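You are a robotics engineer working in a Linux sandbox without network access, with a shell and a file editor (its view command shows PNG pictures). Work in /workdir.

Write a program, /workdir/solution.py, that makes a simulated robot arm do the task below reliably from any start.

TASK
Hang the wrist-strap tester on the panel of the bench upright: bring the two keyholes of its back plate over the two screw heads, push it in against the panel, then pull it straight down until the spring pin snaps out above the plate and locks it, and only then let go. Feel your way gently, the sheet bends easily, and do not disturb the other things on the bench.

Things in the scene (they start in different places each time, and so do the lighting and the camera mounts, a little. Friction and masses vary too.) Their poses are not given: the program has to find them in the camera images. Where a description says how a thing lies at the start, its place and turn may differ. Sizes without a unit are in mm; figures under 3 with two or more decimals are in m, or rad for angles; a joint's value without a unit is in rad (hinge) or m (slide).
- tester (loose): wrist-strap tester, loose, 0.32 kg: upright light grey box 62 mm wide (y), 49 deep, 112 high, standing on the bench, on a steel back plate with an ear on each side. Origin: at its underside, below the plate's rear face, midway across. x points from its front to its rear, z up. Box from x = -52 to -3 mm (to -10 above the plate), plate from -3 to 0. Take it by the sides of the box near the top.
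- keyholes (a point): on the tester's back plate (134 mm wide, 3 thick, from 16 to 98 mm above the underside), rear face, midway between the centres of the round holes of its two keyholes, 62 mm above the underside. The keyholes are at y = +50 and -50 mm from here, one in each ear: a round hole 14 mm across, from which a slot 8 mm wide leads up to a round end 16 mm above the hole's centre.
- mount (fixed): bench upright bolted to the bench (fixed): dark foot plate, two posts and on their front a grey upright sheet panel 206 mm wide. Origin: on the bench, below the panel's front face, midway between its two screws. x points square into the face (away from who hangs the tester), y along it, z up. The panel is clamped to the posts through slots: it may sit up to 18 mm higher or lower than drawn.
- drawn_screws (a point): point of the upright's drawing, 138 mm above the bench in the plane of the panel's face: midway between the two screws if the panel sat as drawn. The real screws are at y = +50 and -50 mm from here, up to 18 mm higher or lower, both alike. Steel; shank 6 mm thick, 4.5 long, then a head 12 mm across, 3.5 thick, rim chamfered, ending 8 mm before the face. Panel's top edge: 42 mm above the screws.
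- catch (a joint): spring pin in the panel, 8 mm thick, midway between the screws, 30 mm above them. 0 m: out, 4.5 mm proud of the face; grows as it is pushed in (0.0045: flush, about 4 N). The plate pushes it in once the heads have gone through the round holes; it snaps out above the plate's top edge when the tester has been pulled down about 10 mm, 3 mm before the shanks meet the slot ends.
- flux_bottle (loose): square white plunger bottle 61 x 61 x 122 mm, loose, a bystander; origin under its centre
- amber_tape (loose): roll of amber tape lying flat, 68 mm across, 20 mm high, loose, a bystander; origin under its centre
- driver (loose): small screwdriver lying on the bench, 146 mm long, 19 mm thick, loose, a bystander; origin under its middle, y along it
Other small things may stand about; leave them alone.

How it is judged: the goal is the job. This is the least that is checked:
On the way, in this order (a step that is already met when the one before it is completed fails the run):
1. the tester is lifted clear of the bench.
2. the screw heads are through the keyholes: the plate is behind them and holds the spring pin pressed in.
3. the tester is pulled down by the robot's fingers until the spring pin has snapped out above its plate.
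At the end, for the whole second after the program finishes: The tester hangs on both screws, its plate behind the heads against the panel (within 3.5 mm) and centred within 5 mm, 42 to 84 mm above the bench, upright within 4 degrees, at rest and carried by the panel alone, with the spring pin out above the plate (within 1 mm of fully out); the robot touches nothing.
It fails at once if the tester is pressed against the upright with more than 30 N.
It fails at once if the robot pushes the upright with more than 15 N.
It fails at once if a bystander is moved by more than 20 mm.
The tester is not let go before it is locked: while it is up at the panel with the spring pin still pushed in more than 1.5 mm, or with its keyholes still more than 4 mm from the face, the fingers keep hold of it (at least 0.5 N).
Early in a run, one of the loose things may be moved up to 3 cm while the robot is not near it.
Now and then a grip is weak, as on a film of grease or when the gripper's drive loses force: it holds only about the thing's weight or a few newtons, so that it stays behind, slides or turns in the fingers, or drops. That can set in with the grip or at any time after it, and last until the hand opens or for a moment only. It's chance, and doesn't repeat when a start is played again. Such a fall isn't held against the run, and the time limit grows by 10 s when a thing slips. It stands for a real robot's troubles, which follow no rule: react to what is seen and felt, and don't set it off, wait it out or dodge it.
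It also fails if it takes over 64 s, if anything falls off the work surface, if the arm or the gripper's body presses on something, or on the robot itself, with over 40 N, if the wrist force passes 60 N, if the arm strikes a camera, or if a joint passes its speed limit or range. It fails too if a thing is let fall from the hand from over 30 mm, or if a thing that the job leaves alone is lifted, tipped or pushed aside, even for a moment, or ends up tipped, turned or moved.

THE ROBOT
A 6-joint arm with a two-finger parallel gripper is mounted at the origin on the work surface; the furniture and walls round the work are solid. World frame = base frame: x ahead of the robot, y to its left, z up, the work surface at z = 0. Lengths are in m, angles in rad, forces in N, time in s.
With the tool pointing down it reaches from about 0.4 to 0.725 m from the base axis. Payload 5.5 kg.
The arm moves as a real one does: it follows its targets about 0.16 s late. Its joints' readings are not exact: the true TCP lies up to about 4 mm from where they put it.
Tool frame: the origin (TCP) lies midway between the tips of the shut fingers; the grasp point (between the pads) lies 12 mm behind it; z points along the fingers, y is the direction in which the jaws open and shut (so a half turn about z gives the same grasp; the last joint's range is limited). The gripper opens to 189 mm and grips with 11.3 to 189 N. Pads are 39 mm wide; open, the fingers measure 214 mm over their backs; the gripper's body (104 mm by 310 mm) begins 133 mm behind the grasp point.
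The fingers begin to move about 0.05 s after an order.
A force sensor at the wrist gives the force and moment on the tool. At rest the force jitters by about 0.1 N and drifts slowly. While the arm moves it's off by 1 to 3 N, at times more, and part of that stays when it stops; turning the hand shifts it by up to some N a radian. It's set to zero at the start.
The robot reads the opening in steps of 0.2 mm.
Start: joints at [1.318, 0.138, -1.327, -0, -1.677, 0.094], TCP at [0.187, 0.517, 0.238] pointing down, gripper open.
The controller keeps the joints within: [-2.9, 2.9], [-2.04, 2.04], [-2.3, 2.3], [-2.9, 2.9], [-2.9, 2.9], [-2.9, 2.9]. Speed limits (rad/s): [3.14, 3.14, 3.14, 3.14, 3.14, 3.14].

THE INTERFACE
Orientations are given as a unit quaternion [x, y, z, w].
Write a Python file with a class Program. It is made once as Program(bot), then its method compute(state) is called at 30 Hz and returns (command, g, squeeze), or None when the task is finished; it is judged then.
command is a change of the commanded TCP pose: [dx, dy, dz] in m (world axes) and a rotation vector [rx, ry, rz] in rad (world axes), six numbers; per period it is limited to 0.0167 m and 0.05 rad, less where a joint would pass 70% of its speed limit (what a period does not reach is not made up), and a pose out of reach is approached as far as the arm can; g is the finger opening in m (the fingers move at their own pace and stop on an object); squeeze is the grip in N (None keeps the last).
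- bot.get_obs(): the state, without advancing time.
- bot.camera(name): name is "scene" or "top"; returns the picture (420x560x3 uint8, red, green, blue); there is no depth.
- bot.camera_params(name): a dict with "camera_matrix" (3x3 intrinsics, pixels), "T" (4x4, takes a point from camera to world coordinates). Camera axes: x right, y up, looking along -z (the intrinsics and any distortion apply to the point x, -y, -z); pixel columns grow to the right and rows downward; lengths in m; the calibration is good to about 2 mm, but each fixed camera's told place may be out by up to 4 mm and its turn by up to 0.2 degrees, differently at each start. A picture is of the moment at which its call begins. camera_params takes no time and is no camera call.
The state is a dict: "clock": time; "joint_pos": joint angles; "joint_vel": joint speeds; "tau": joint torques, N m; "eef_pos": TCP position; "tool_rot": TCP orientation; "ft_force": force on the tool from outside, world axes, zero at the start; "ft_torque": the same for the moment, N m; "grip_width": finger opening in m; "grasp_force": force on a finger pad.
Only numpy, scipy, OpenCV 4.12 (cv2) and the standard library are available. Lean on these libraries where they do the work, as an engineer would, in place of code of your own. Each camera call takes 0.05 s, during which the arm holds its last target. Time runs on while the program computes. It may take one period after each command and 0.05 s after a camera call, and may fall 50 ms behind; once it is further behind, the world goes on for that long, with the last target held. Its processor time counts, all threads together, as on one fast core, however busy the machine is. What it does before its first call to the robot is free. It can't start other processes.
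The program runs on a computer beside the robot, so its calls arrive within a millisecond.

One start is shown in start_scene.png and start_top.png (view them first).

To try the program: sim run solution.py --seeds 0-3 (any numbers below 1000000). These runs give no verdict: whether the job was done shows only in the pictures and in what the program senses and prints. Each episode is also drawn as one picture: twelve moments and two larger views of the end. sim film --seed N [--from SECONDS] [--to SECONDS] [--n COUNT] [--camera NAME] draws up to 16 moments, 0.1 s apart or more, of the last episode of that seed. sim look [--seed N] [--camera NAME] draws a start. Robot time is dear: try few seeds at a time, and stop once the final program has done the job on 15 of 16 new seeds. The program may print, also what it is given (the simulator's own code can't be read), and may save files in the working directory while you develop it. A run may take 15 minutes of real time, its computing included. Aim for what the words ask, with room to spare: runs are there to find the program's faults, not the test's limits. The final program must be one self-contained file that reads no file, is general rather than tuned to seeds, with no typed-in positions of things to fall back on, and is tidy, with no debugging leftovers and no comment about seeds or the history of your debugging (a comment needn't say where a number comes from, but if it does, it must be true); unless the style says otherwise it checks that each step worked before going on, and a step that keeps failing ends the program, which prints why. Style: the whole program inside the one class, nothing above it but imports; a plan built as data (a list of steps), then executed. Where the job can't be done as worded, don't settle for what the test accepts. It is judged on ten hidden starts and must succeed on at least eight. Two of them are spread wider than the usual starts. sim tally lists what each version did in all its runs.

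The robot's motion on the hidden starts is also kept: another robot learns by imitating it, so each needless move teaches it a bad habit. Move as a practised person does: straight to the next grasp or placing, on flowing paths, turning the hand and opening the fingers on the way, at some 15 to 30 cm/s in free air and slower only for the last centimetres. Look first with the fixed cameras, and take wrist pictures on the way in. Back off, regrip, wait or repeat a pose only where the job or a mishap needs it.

View /workdir/start_scene.png

View /workdir/start_top.png

```bash
cd /workdir; ls -la; sim --help; sim run --help; sim look --help; sim film --help; nproc; python3 -c "import cv2,scipy,numpy;print(cv2.__version__,scipy.__version__,numpy.__version__)"; pip list 2>/dev/null
```

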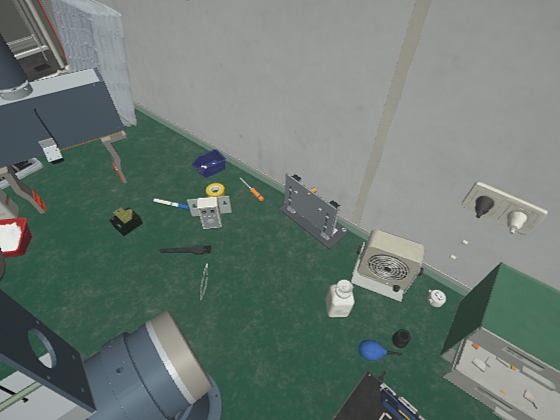

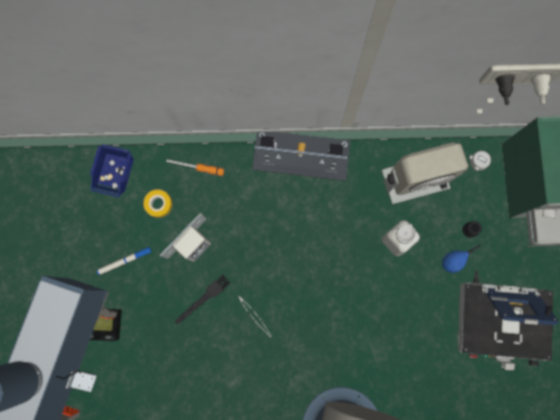

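```text
total 520
drwxr-xr-x  3 agent agent   4096 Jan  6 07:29 .
drwxr-xr-x 23 root  root    4096 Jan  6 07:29 ..
drwxr-xr-x  2 agent agent   4096 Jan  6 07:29 pics
-rw-r--r--  1 agent agent 297434 Jan  1  1970 start_scene.png
-rw-r--r--  1 agent agent 219845 Jan  1  1970 start_top.png
usage: sim [-h] {run,look,film,tally} ...

positional arguments:
  {run,look,film,tally}

options:
  -h, --help            show this help message and exit
usage: sim run [-h] [--seeds SEEDS] [--film] program

positional arguments:
  program

options:
  -h, --help     show this help message and exit
  --seeds SEEDS
  --film
usage: sim look [-h] [--seed SEED] [--camera CAMERA]

options:
  -h, --help       show this help message and exit
  --seed SEED
  --camera CAMERA
usage: sim film [-h] [--seed SEED] [--from START] [--to STOP] [--n N]
                [--camera CAMERA]

options:
  -h, --help       show this help message and exit
  --seed SEED
  --from START
  --to STOP
  --n N
  --camera CAMERA
4
4.12.0 1.16.1 2.3.5
```

```bash
cd /workdir; mkdir -p data; cat > probe.py <<'E'
import numpy as np, cv2, pickle, os, time
class Program:
    def __init__(s, bot):
        s.bot=bot
    def compute(s, st):
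        d={'st':st}
        for n in ('scene','top'):
            d[n]=s.bot.camera(n); d[n+'_p']=s.bot.camera_params(n)
        k=len(os.listdir('/workdir/data'))
        pickle.dump(d,open('/workdir/data/s%02d.pkl'%k,'wb'))
        print(k, st, d['scene_p'], d['top_p'])
        return None
E
time sim run probe.py --seeds 0-1; ls pics data; sim look --seed 2; sim tally
```

```text
seed 0: ran (1.4 s)
  peaks (forces smoothed over 0.04 s; joint_speed as a share of its limit): {'wrist_N': 0.03, 'joint_speed': 0.0}
  printed:
    1 {'clock': 0.0, 'joint_pos': array([ 1.31759698e+00,  1.37977344e-01, -1.32780352e+00,  1.12161776e-04,
           -1.67670100e+00,  9.35926972e-02]), 'joint_vel': array([ 0.00096799, -0.00055409, -0.00250807, -0.00085693, -0.0010486 ,
           -0.00014224]), 'tau': array([ 7.12631054e-03, -7.03077992e+01,  4.42721946e+01, -2.61301471e+00,
            2.09801122e-02,  3.64625242e-03]), 'eef_pos': array([0.18681754, 0.51709721, 0.23803615]), 'tool_rot': array([ 8.18495941e-01,  5.74512136e-01, -3.74609442e-04,  2.45866482e-04]), 'ft_force': array([0., 0., 0.]), 'ft_torque': array([-2.97137958e-05, -4.18082600e-04,  2.52902513e-04]), 'grasp_force': 0.0, 'grip_width': 0.18853} {'camera_matrix': array([[313.62902931,   0.        , 281.95151041],
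           [  0.        , 313.62902931, 212.37440632],
           [  0.        ,   0.        ,   1.        ]]), 'T': array([[ 0.60359948,  0.62400882, -0.49626672,  0.04807327],
           [-0.7970054 ,  0.45568635, -0.39639923, -0.24934702],
           [-0.02121464,  0.63479362,  0.77239044,  0.83137086],
           [ 0.        ,  0.        ,  0.        ,  1.        ]])} {'camera_matrix': array([[582.36161564,   0.        , 279.65820897],
           [  0.        , 582.36161564, 208.19437283],
           [  0.        ,   0.        ,   1.        ]]), 'T': array([[ 0.0040441 ,  0.98827597, -0.15262453,  0.32706834],
           [-0.9999892 ,  0.00434613,  0.00164536,  0.14411333],
           [ 0.0022894 ,  0.15261623,  0.98828288,  1.42803872],
           [ 0.        ,  0.        ,  0.        ,  1.        ]])}
seed 1: ran (1.4 s)
  peaks (forces smoothed over 0.04 s; joint_speed as a share of its limit): {'wrist_N': 0.03, 'joint_speed': 0.0}
  printed:
    0 {'clock': 0.0, 'joint_pos': array([ 1.31760037e+00,  1.37980451e-01, -1.32780824e+00,  1.08786824e-04,
           -1.67670004e+00,  9.36016655e-02]), 'joint_vel': array([-4.63858808e-04,  4.55263933e-04, -2.20268686e-03, -8.13495497e-05,
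            2.93578194e-03,  1.66442345e-03]), 'tau': array([ 9.10477946e-03, -7.03197630e+01,  4.42767102e+01, -2.61165979e+00,
            3.10619495e-02,  8.49296016e-03]), 'eef_pos': array([0.18681689, 0.51709575, 0.23803232]), 'tool_rot': array([ 8.18497644e-01,  5.74509707e-01, -3.76137535e-04,  2.49376336e-04]), 'ft_force': array([0., 0., 0.]), 'ft_torque': array([0.00484582, 0.00323036, 0.00182596]), 'grasp_force': 0.0, 'grip_width': 0.18853} {'camera_matrix': array([[313.62902931,   0.        , 281.95151041],
           [  0.        , 313.62902931, 212.37440632],
           [  0.        ,   0.        ,   1.        ]]), 'T': array([[ 0.61179502,  0.6050672 , -0.5095101 ,  0.06337915],
           [-0.79101142,  0.46570181, -0.39676536, -0.23154638],
           [-0.00278993,  0.64576738,  0.76352912,  0.83595542],
           [ 0.        ,  0.        ,  0.        ,  1.        ]])} {'camera_matrix': array([[582.36161564,   0.        , 279.65820897],
           [  0.        , 582.36161564, 208.19437283],
           [  0.        ,   0.        ,   1.        ]]), 'T': array([[-0.01923892,  0.99157504, -0.12809687,  0.32931812],
           [-0.99979978, -0.01837515,  0.00792156,  0.13266777],
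           [ 0.00550102,  0.12822362,  0.99173002,  1.42514296],
           [ 0.        ,  0.        ,  0.        ,  1.        ]])}
2 run
data:
s00.pkl
s01.pkl

pics:
picture: /workdir/pics/look_1.png
version 1, probe.py: 2 runs, on seeds 0-1; peak wrist force 0 N, highest fall 0 mm, largest shift of a thing to be left alone 0 mm
The program as it stands hasn't run.

real	0m5.459s
user	0m0.030s
sys	0m0.000s
```

```bash
cd /workdir; rm data/*; cat > probe.py <<'E'
import numpy as np, cv2, pickle, os, time
class Program:
    def __init__(s, bot):
        s.bot=bot
    def compute(s, st):
        d={'st':st}
        for n in ('scene','top'):
            d[n]=s.bot.camera(n); d[n+'_p']=s.bot.camera_params(n)
        k='k%d'%int(abs(d['scene_p']['T'][0,3])*1e7)
        pickle.dump(d,open('/workdir/data/%s.pkl'%k,'wb'))
        print(k)
        return None
E
sim run probe.py --seeds 0-15 > log.txt; cat > ren.py <<'E'
import re,os
t=open('log.txt').read()
for s,k in re.findall(r'seed (\d+):.*?(k\d+)',t,re.S):
    os.rename(f'data/{k}.pkl',f'data/s{int(s):03d}.pkl')
E
python3 ren.py; ls data pics
cat > mont.py <<'E'
import pickle,glob,cv2,numpy as np
D=[pickle.load(open(f,'rb')) for f in sorted(glob.glob('data/s*.pkl'))]
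for n in ('scene','top'):
    im=np.vstack([np.hstack([d[n] for d in D[i:i+3]]) for i in range(0,9,3)])
    cv2.imwrite(f'm_{n}.png',im[...,::-1])
E
python3 mont.py
```

View /workdir/m_scene.png

View /workdir/m_top.png

```text
data:
s000.pkl
s001.pkl
s002.pkl
s003.pkl
s004.pkl
s005.pkl
s006.pkl
s007.pkl
s008.pkl
s009.pkl
s010.pkl
s011.pkl
s012.pkl
s013.pkl
s014.pkl
s015.pkl

pics:
look_1.png
```

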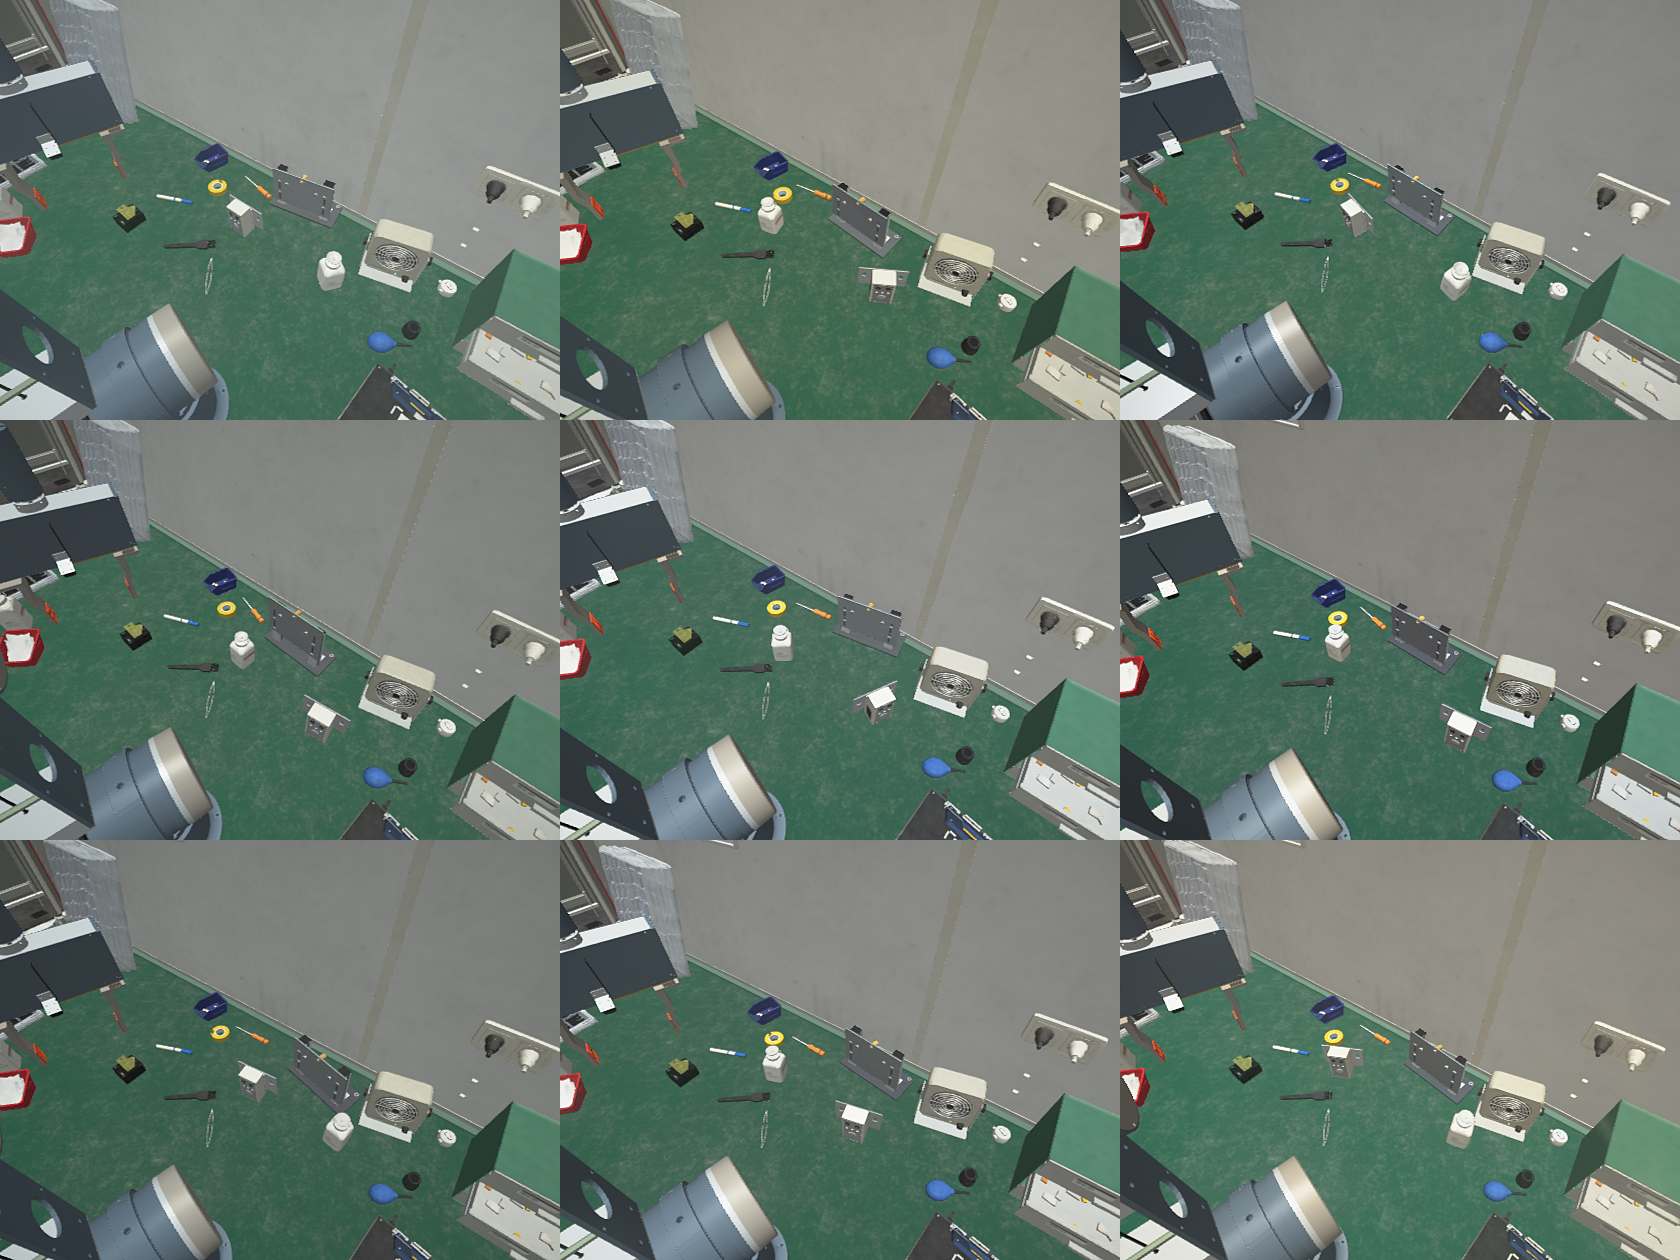

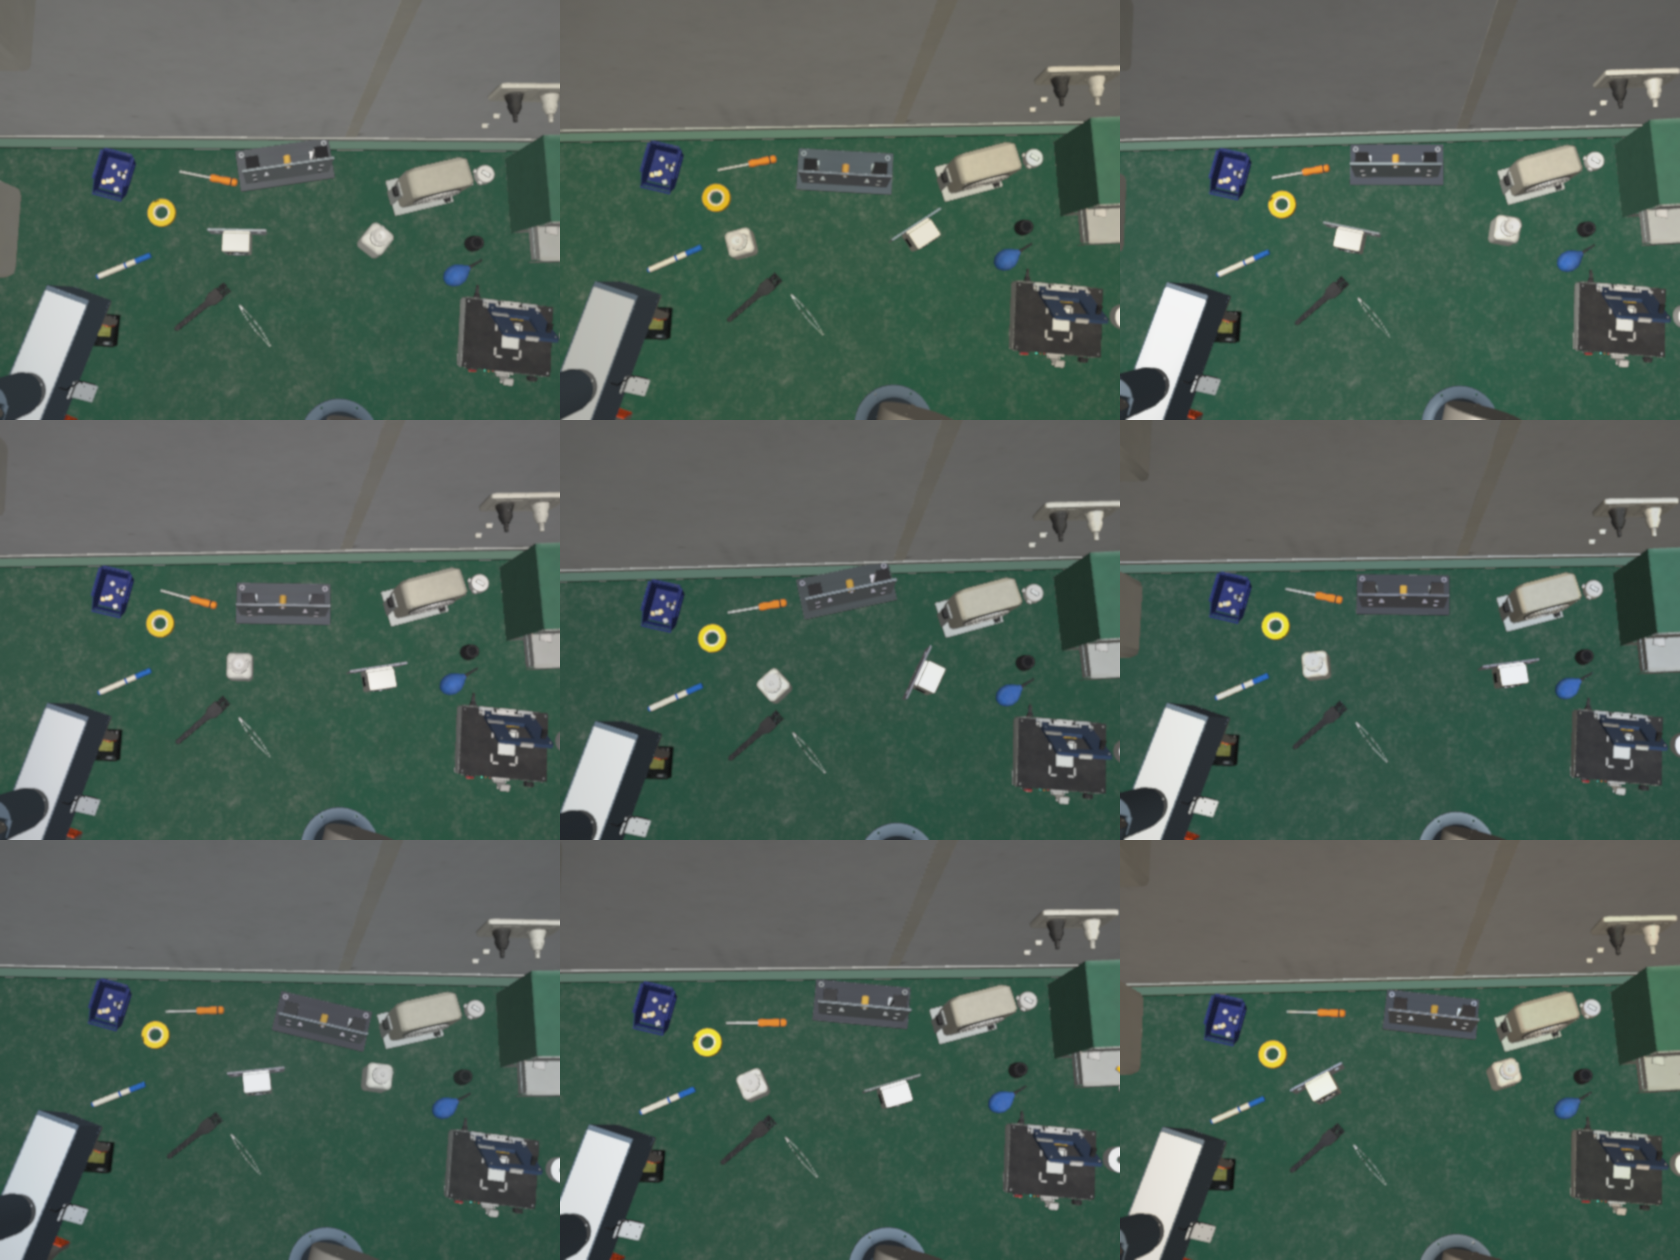

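```bash
cd /workdir; cat > zoom.py <<'E'
import pickle,glob,cv2,numpy as np
D=[pickle.load(open(f,'rb')) for f in sorted(glob.glob('data/s*.pkl'))]
def proj(p,P):
    T=p['T'];K=p['camera_matrix'];c=(np.atleast_2d(P)-T[:3,3])@T[:3,:3]
    return np.c_[K[0,0]*c[:,0]/-c[:,2]+K[0,2],K[1,1]*c[:,1]/c[:,2]+K[1,2]]
rows=[]
for i in (0,2,4):
    d=D[i];r=[]
    for n in('scene','top'):
        u,v=proj(d[n+'_p'],[0.62,0.08,0.09])[0].astype(int)
        r.append(cv2.resize(d[n][v-45:v+45,u-70:u+70],None,fx=6,fy=6,interpolation=cv2.INTER_CUBIC))
    rows.append(np.hstack(r))
cv2.imwrite('z.png',np.vstack(rows)[...,::-1])
E
python3 zoom.py
```

View /workdir/z.png

View /workdir/pics/look_1.png

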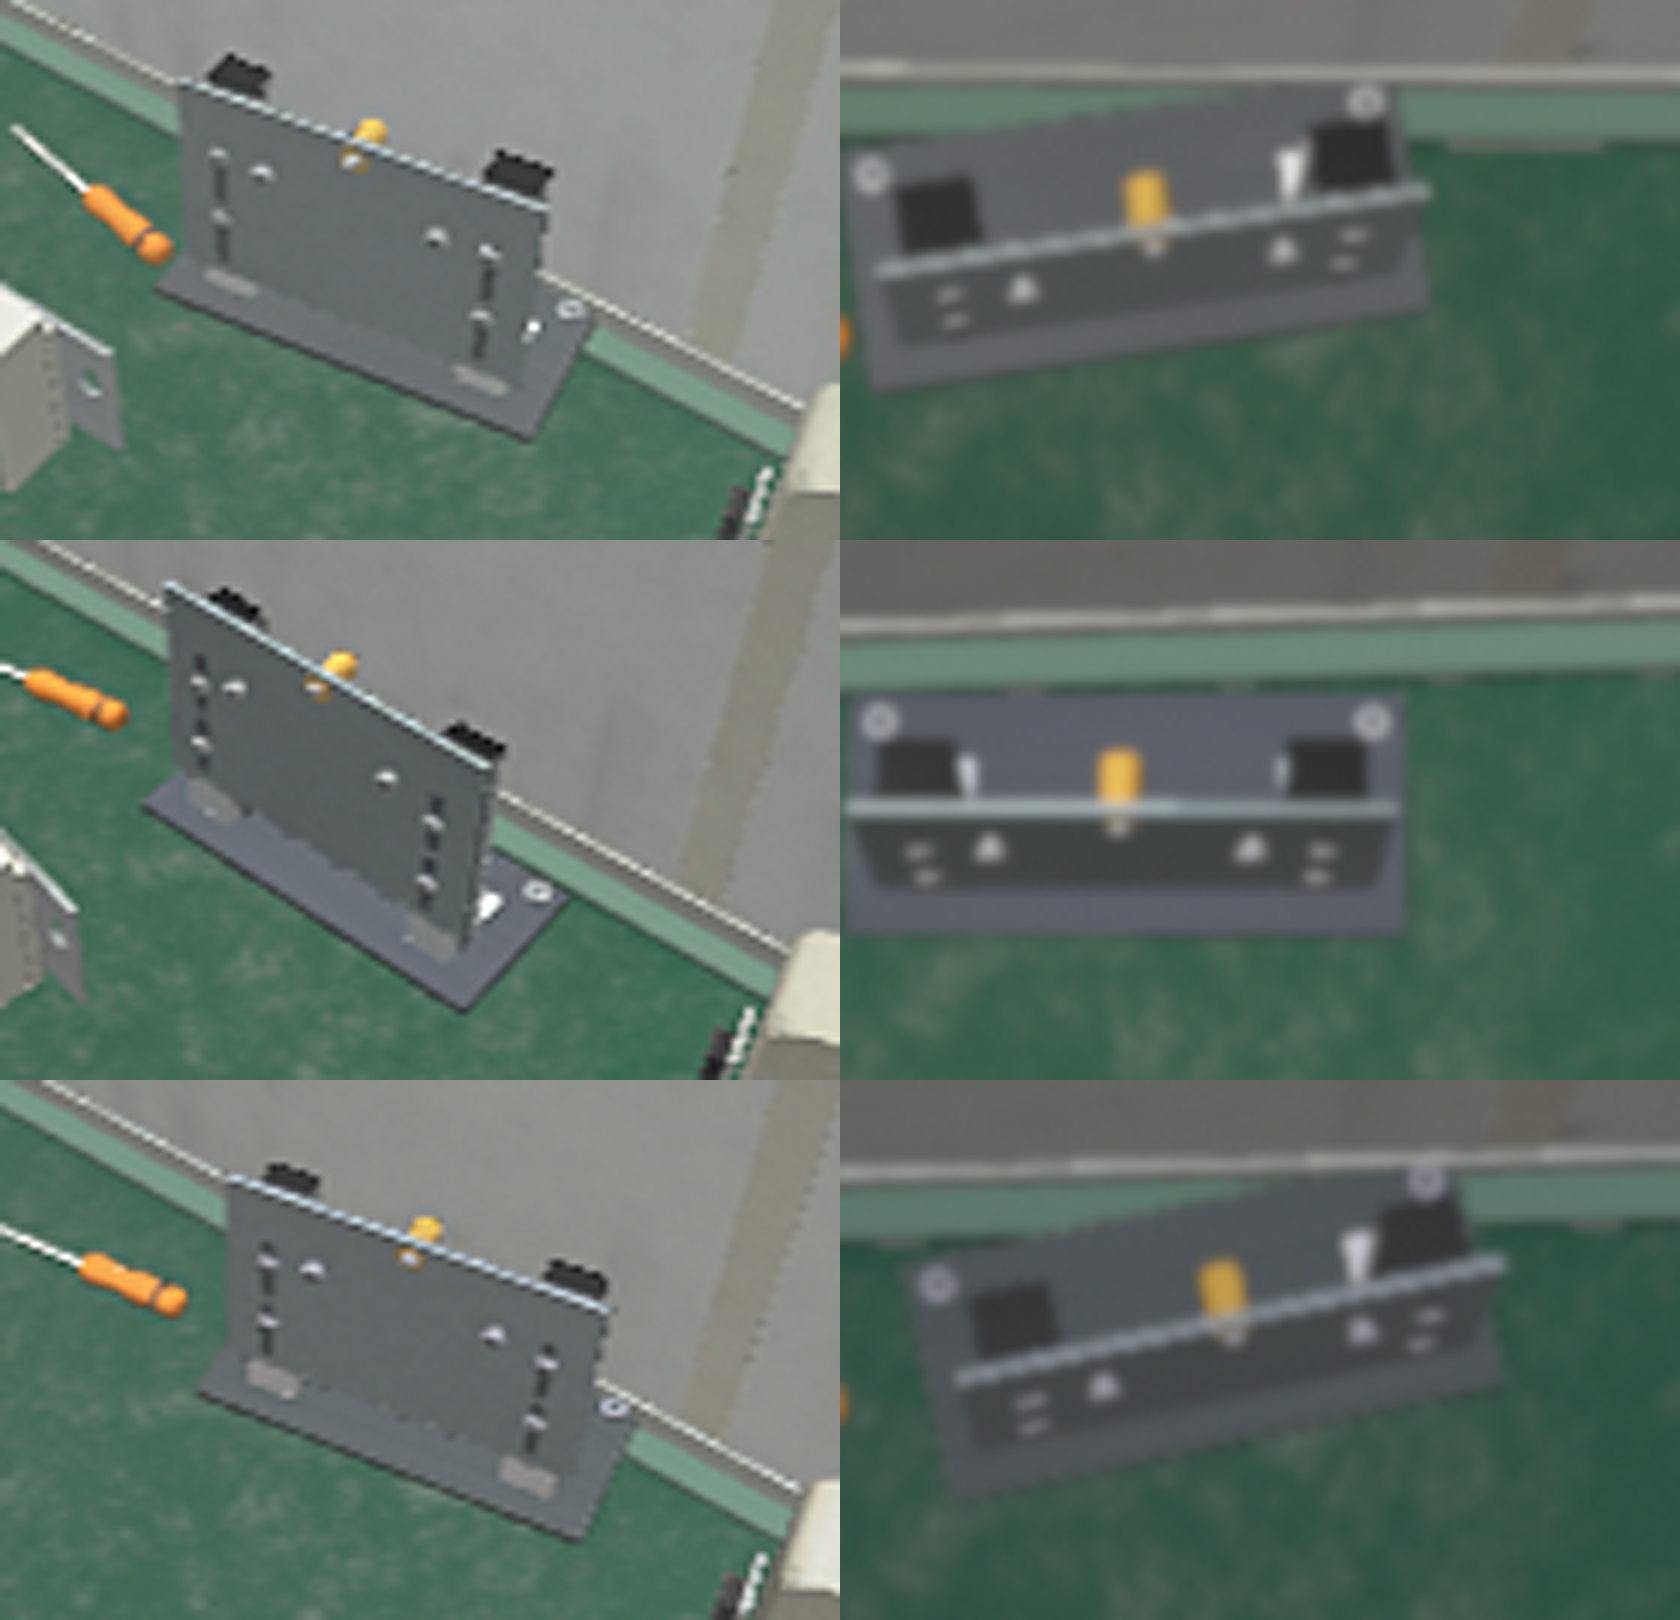

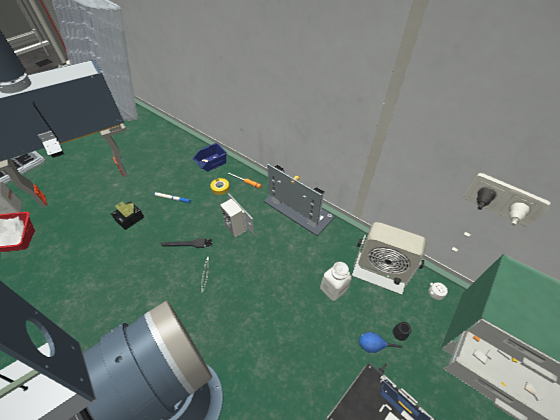

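```bash
cd /workdir; cat > zoom2.py <<'E'
import pickle,glob,cv2,numpy as np
D=[pickle.load(open(f,'rb')) for f in sorted(glob.glob('data/s*.pkl'))]
rows=[]
C={0:((243,215),(236,240)),1:((323,285),(360,233)),2:((235,217),(229,237)),4:((316,283),(367,255)),7:((297,282),(335,252)),8:((222,222),(200,245))}
ims=[]
for i,c in C.items():
    d=D[i]
    for n,(u,v) in zip(('scene','top'),c):
        ims.append(cv2.resize(d[n][v-30:v+30,u-35:u+35],None,fx=6,fy=6,interpolation=cv2.INTER_CUBIC))
cv2.imwrite('z.png',np.vstack([np.hstack(ims[i:i+4]) for i in (0,4,8)])[...,::-1])
E
python3 zoom2.py
```

View /workdir/z.png

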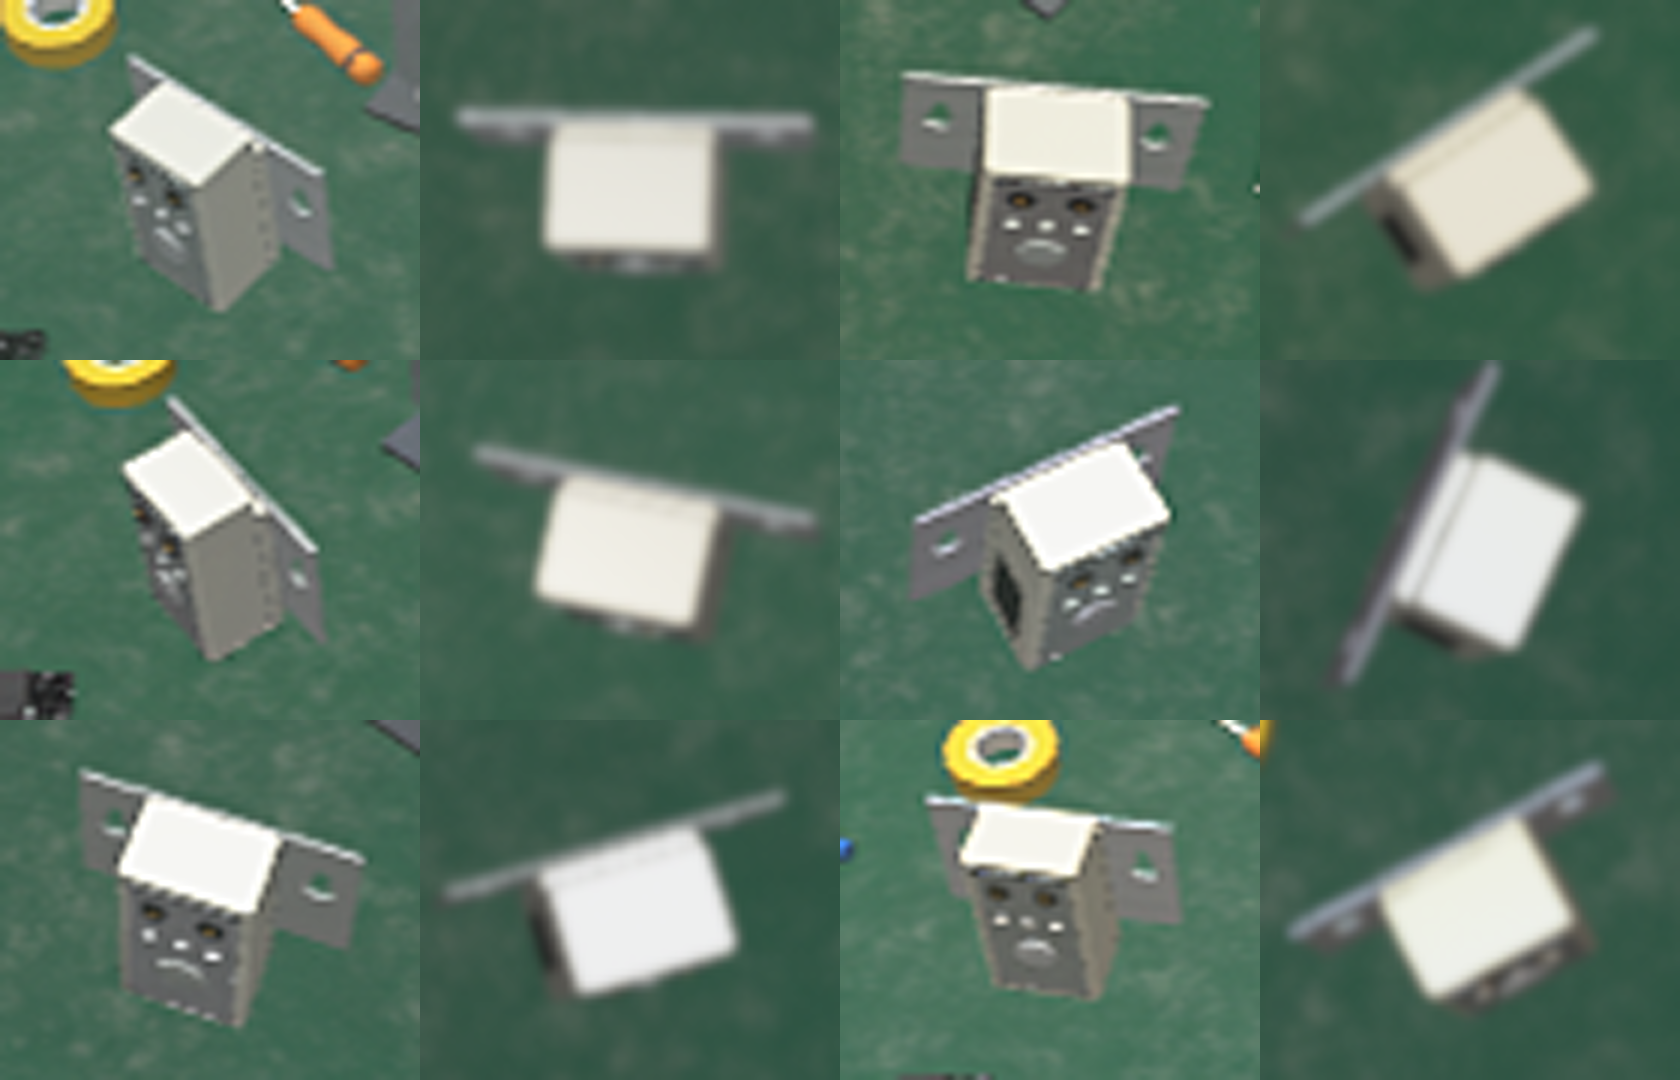

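```bash
cd /workdir; cat > common.py <<'E'
import pickle,glob,cv2,numpy as np
from scipy.optimize import least_squares
from scipy.spatial.transform import Rotation as Rot
D=[pickle.load(open(f,'rb')) for f in sorted(glob.glob('data/s*.pkl'))]
def proj(p,P):
    T=p['T'];K=p['camera_matrix'];c=(np.atleast_2d(P)-T[:3,3])@T[:3,:3]
    return np.c_[K[0,0]*c[:,0]/-c[:,2]+K[0,2],K[1,1]*c[:,1]/c[:,2]+K[1,2]]
def back(p,uv,z):
    T=p['T'];K=p['camera_matrix'];uv=np.atleast_2d(uv)
    r=np.c_[(uv[:,0]-K[0,2])/K[0,0],-(uv[:,1]-K[1,2])/K[1,1],-np.ones(len(uv))]@T[:3,:3].T
    return T[:3,3]+r*((z-T[2,3])/r[:,2])[:,None]
def Rz(a): return Rot.from_euler('z',a).as_matrix()
def samp(im,p,P):
    uv=proj(p,P.reshape(-1,3)).reshape(*P.shape[:2],2).astype(np.float32)
    return cv2.remap(im,uv[...,0],uv[...,1],cv2.INTER_CUBIC)
E
cat > geo.py <<'E'
from common import *
from scipy.ndimage import map_coordinates as mc
from scipy.optimize import minimize
res=[]
for d in D:
    im=d['top'];p=d['top_p']
    h=cv2.cvtColor(im,cv2.COLOR_RGB2HSV)
    m=((h[...,0]>14)&(h[...,0]<28)&(h[...,1]>110)&(h[...,2]>120)).astype(np.uint8); m[:,:255]=0; m[:,350:]=0;m[220:]=0
    n,l,s,c=cv2.connectedComponentsWithStats(m);k=1+np.argmax(s[1:,4])
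    b=back(p,c[k],0.168)[0]
    G={n:cv2.cvtColor(d[n],cv2.COLOR_RGB2GRAY).astype(np.float32) for n in('scene','top')}
    def score(q,names,sg):
        P=np.r_[[[0.0015,y,0.18] for y in np.linspace(-.1,.1,40)],[[-.005,.05,.14]]*8,[[-.005,-.05,.14]]*8]@Rz(q[3]/100).T+q[:3]/1000
        return -sum(mc(F[n],proj(d[n+'_p'],P)[:,::-1].T,order=1).mean() for n in names)
    F={n:cv2.GaussianBlur(G[n],(0,0),.8)-cv2.GaussianBlur(G[n],(0,0),2.5) for n in G}
    best=min(([b[0]*1000-13+dx,b[1]*1000+dy,0,a] for a in range(-30,31,2) for dx in(-3,0,3) for dy in (-4,0,4)),key=lambda q:score(np.array(q),['top'],0))
    q=np.array(best); 
    def mn(f,x): return minimize(f,x,method='Nelder-Mead',options=dict(initial_simplex=np.r_[[x],x+np.eye(len(x))])).x
    qt=mn(lambda q:score(q,['top'],0),q)
    c=[]
    for dz in range(-24,25,2):
      for dy in range(-8,9,2):
        c.append(qt+[0.24*(qt[2]-dz),dy,dz-qt[2],0])
    qs=min(c,key=lambda q:score(q,['scene'],0)); qs=mn(lambda q:score(q,['scene','top'],0),qs)
    q1=qs.copy();q1[[0,1,3]]=mn(lambda q:score(np.r_[q[:2],qs[2],q[2]],['scene'],0),qs[[0,1,3]])
    q2=qs.copy();q2[[0,1,3]]=mn(lambda q:score(np.r_[q[:2],qs[2],q[2]],['top'],0),qs[[0,1,3]])
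    print(qs.round(1),(q1-q2).round(2));res.append((q1,q2))
pickle.dump(res,open('geo.pkl','wb'))
def grid(a,b): return np.meshgrid(a,b)
out=[]
Y,Z=grid(np.arange(130,-130,-1/3),np.arange(210,-20,-1/3))
for useDz in (1,0):
  acc=0
  for d,(q1,q2) in zip(D,res):
    P=np.stack([0*Y,Y,Z],-1)@Rz(q1[3]/100).T+q1[:3]*[1,1,useDz]
    acc=acc+samp(d['scene'],d['scene_p'],P/1000).astype(float)
  out.append(acc/len(D))
Y,X=grid(np.arange(130,-130,-1/3),np.arange(100,-60,-1/3));o2=[]
for n,k,z in(('top',1,6),('scene',0,6),('top',1,180),('scene',0,180)):
  acc=0
  for d,q in zip(D,res):
    q=q[k];P=np.stack([X,Y,z+0*Y],-1)@Rz(q[3]/100).T+q[:3]*[1,1,0]
    acc=acc+samp(d[n],d[n+'_p'],P/1000).astype(float)
  o2.append(acc/len(D))
cv2.imwrite('z.png',np.clip(1.3*np.vstack([np.hstack(out),np.hstack(o2[:2]),np.hstack(o2[2:])]),0,255)[...,::-1])
E
python3 geo.py
```

View /workdir/z.png

```text
[620.9 125.  -18.2  15.6] [-0.38  2.88  0.   -0.94]
[565.8 103.4  -1.9  -7.5] [ 0.95 -8.87  0.    0.25]
[606.3 144.  -10.   -3.7] [-0.78  8.03  0.   -0.25]
[550.3 125.2  18.7  -2.7] [-0.15  1.93  0.    1.13]
[614.   93.4  -6.2  19. ] [ 1.23 -1.9   0.   -0.15]
[588.1 119.   -7.1  -2.6] [-0.1   1.22  0.    0.4 ]
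[555.5  28.   -4.5 -21.3] [ 0.17  0.62  0.   -0.39]
[591.7  51.3 -12.7 -11.1] [ 0.93 -0.66  0.   -0.83]
[588.4  40.5  -7.5 -14.2] [ 0.42 -2.03  0.   -0.78]
[589.2 143.    2.3 -22. ] [-1.07  5.74  0.   -0.21]
[612.1  94.6   4.9 -15.9] [ 0.42 -0.96  0.   -1.35]
[592.1  61.5  -7.8   7.7] [0.1  0.36 0.   0.64]
[612.1  10.7  14.3 -17.4] [ 0.13 -2.17  0.   -0.28]
[627.9  52.9   2.2 -18.9] [-0.19  2.04  0.   -0.77]
[548.5 117.5  17.1   6.7] [ 0.95 -1.38  0.   -0.77]
[588.3  41.2   7.9   2. ] [ 0.61 -1.06  0.   -1.36]
[ WARN:0@5.930] global loadsave.cpp:1063 imwrite_ Unsupported depth image for selected encoder is fallbacked to CV_8U.
```

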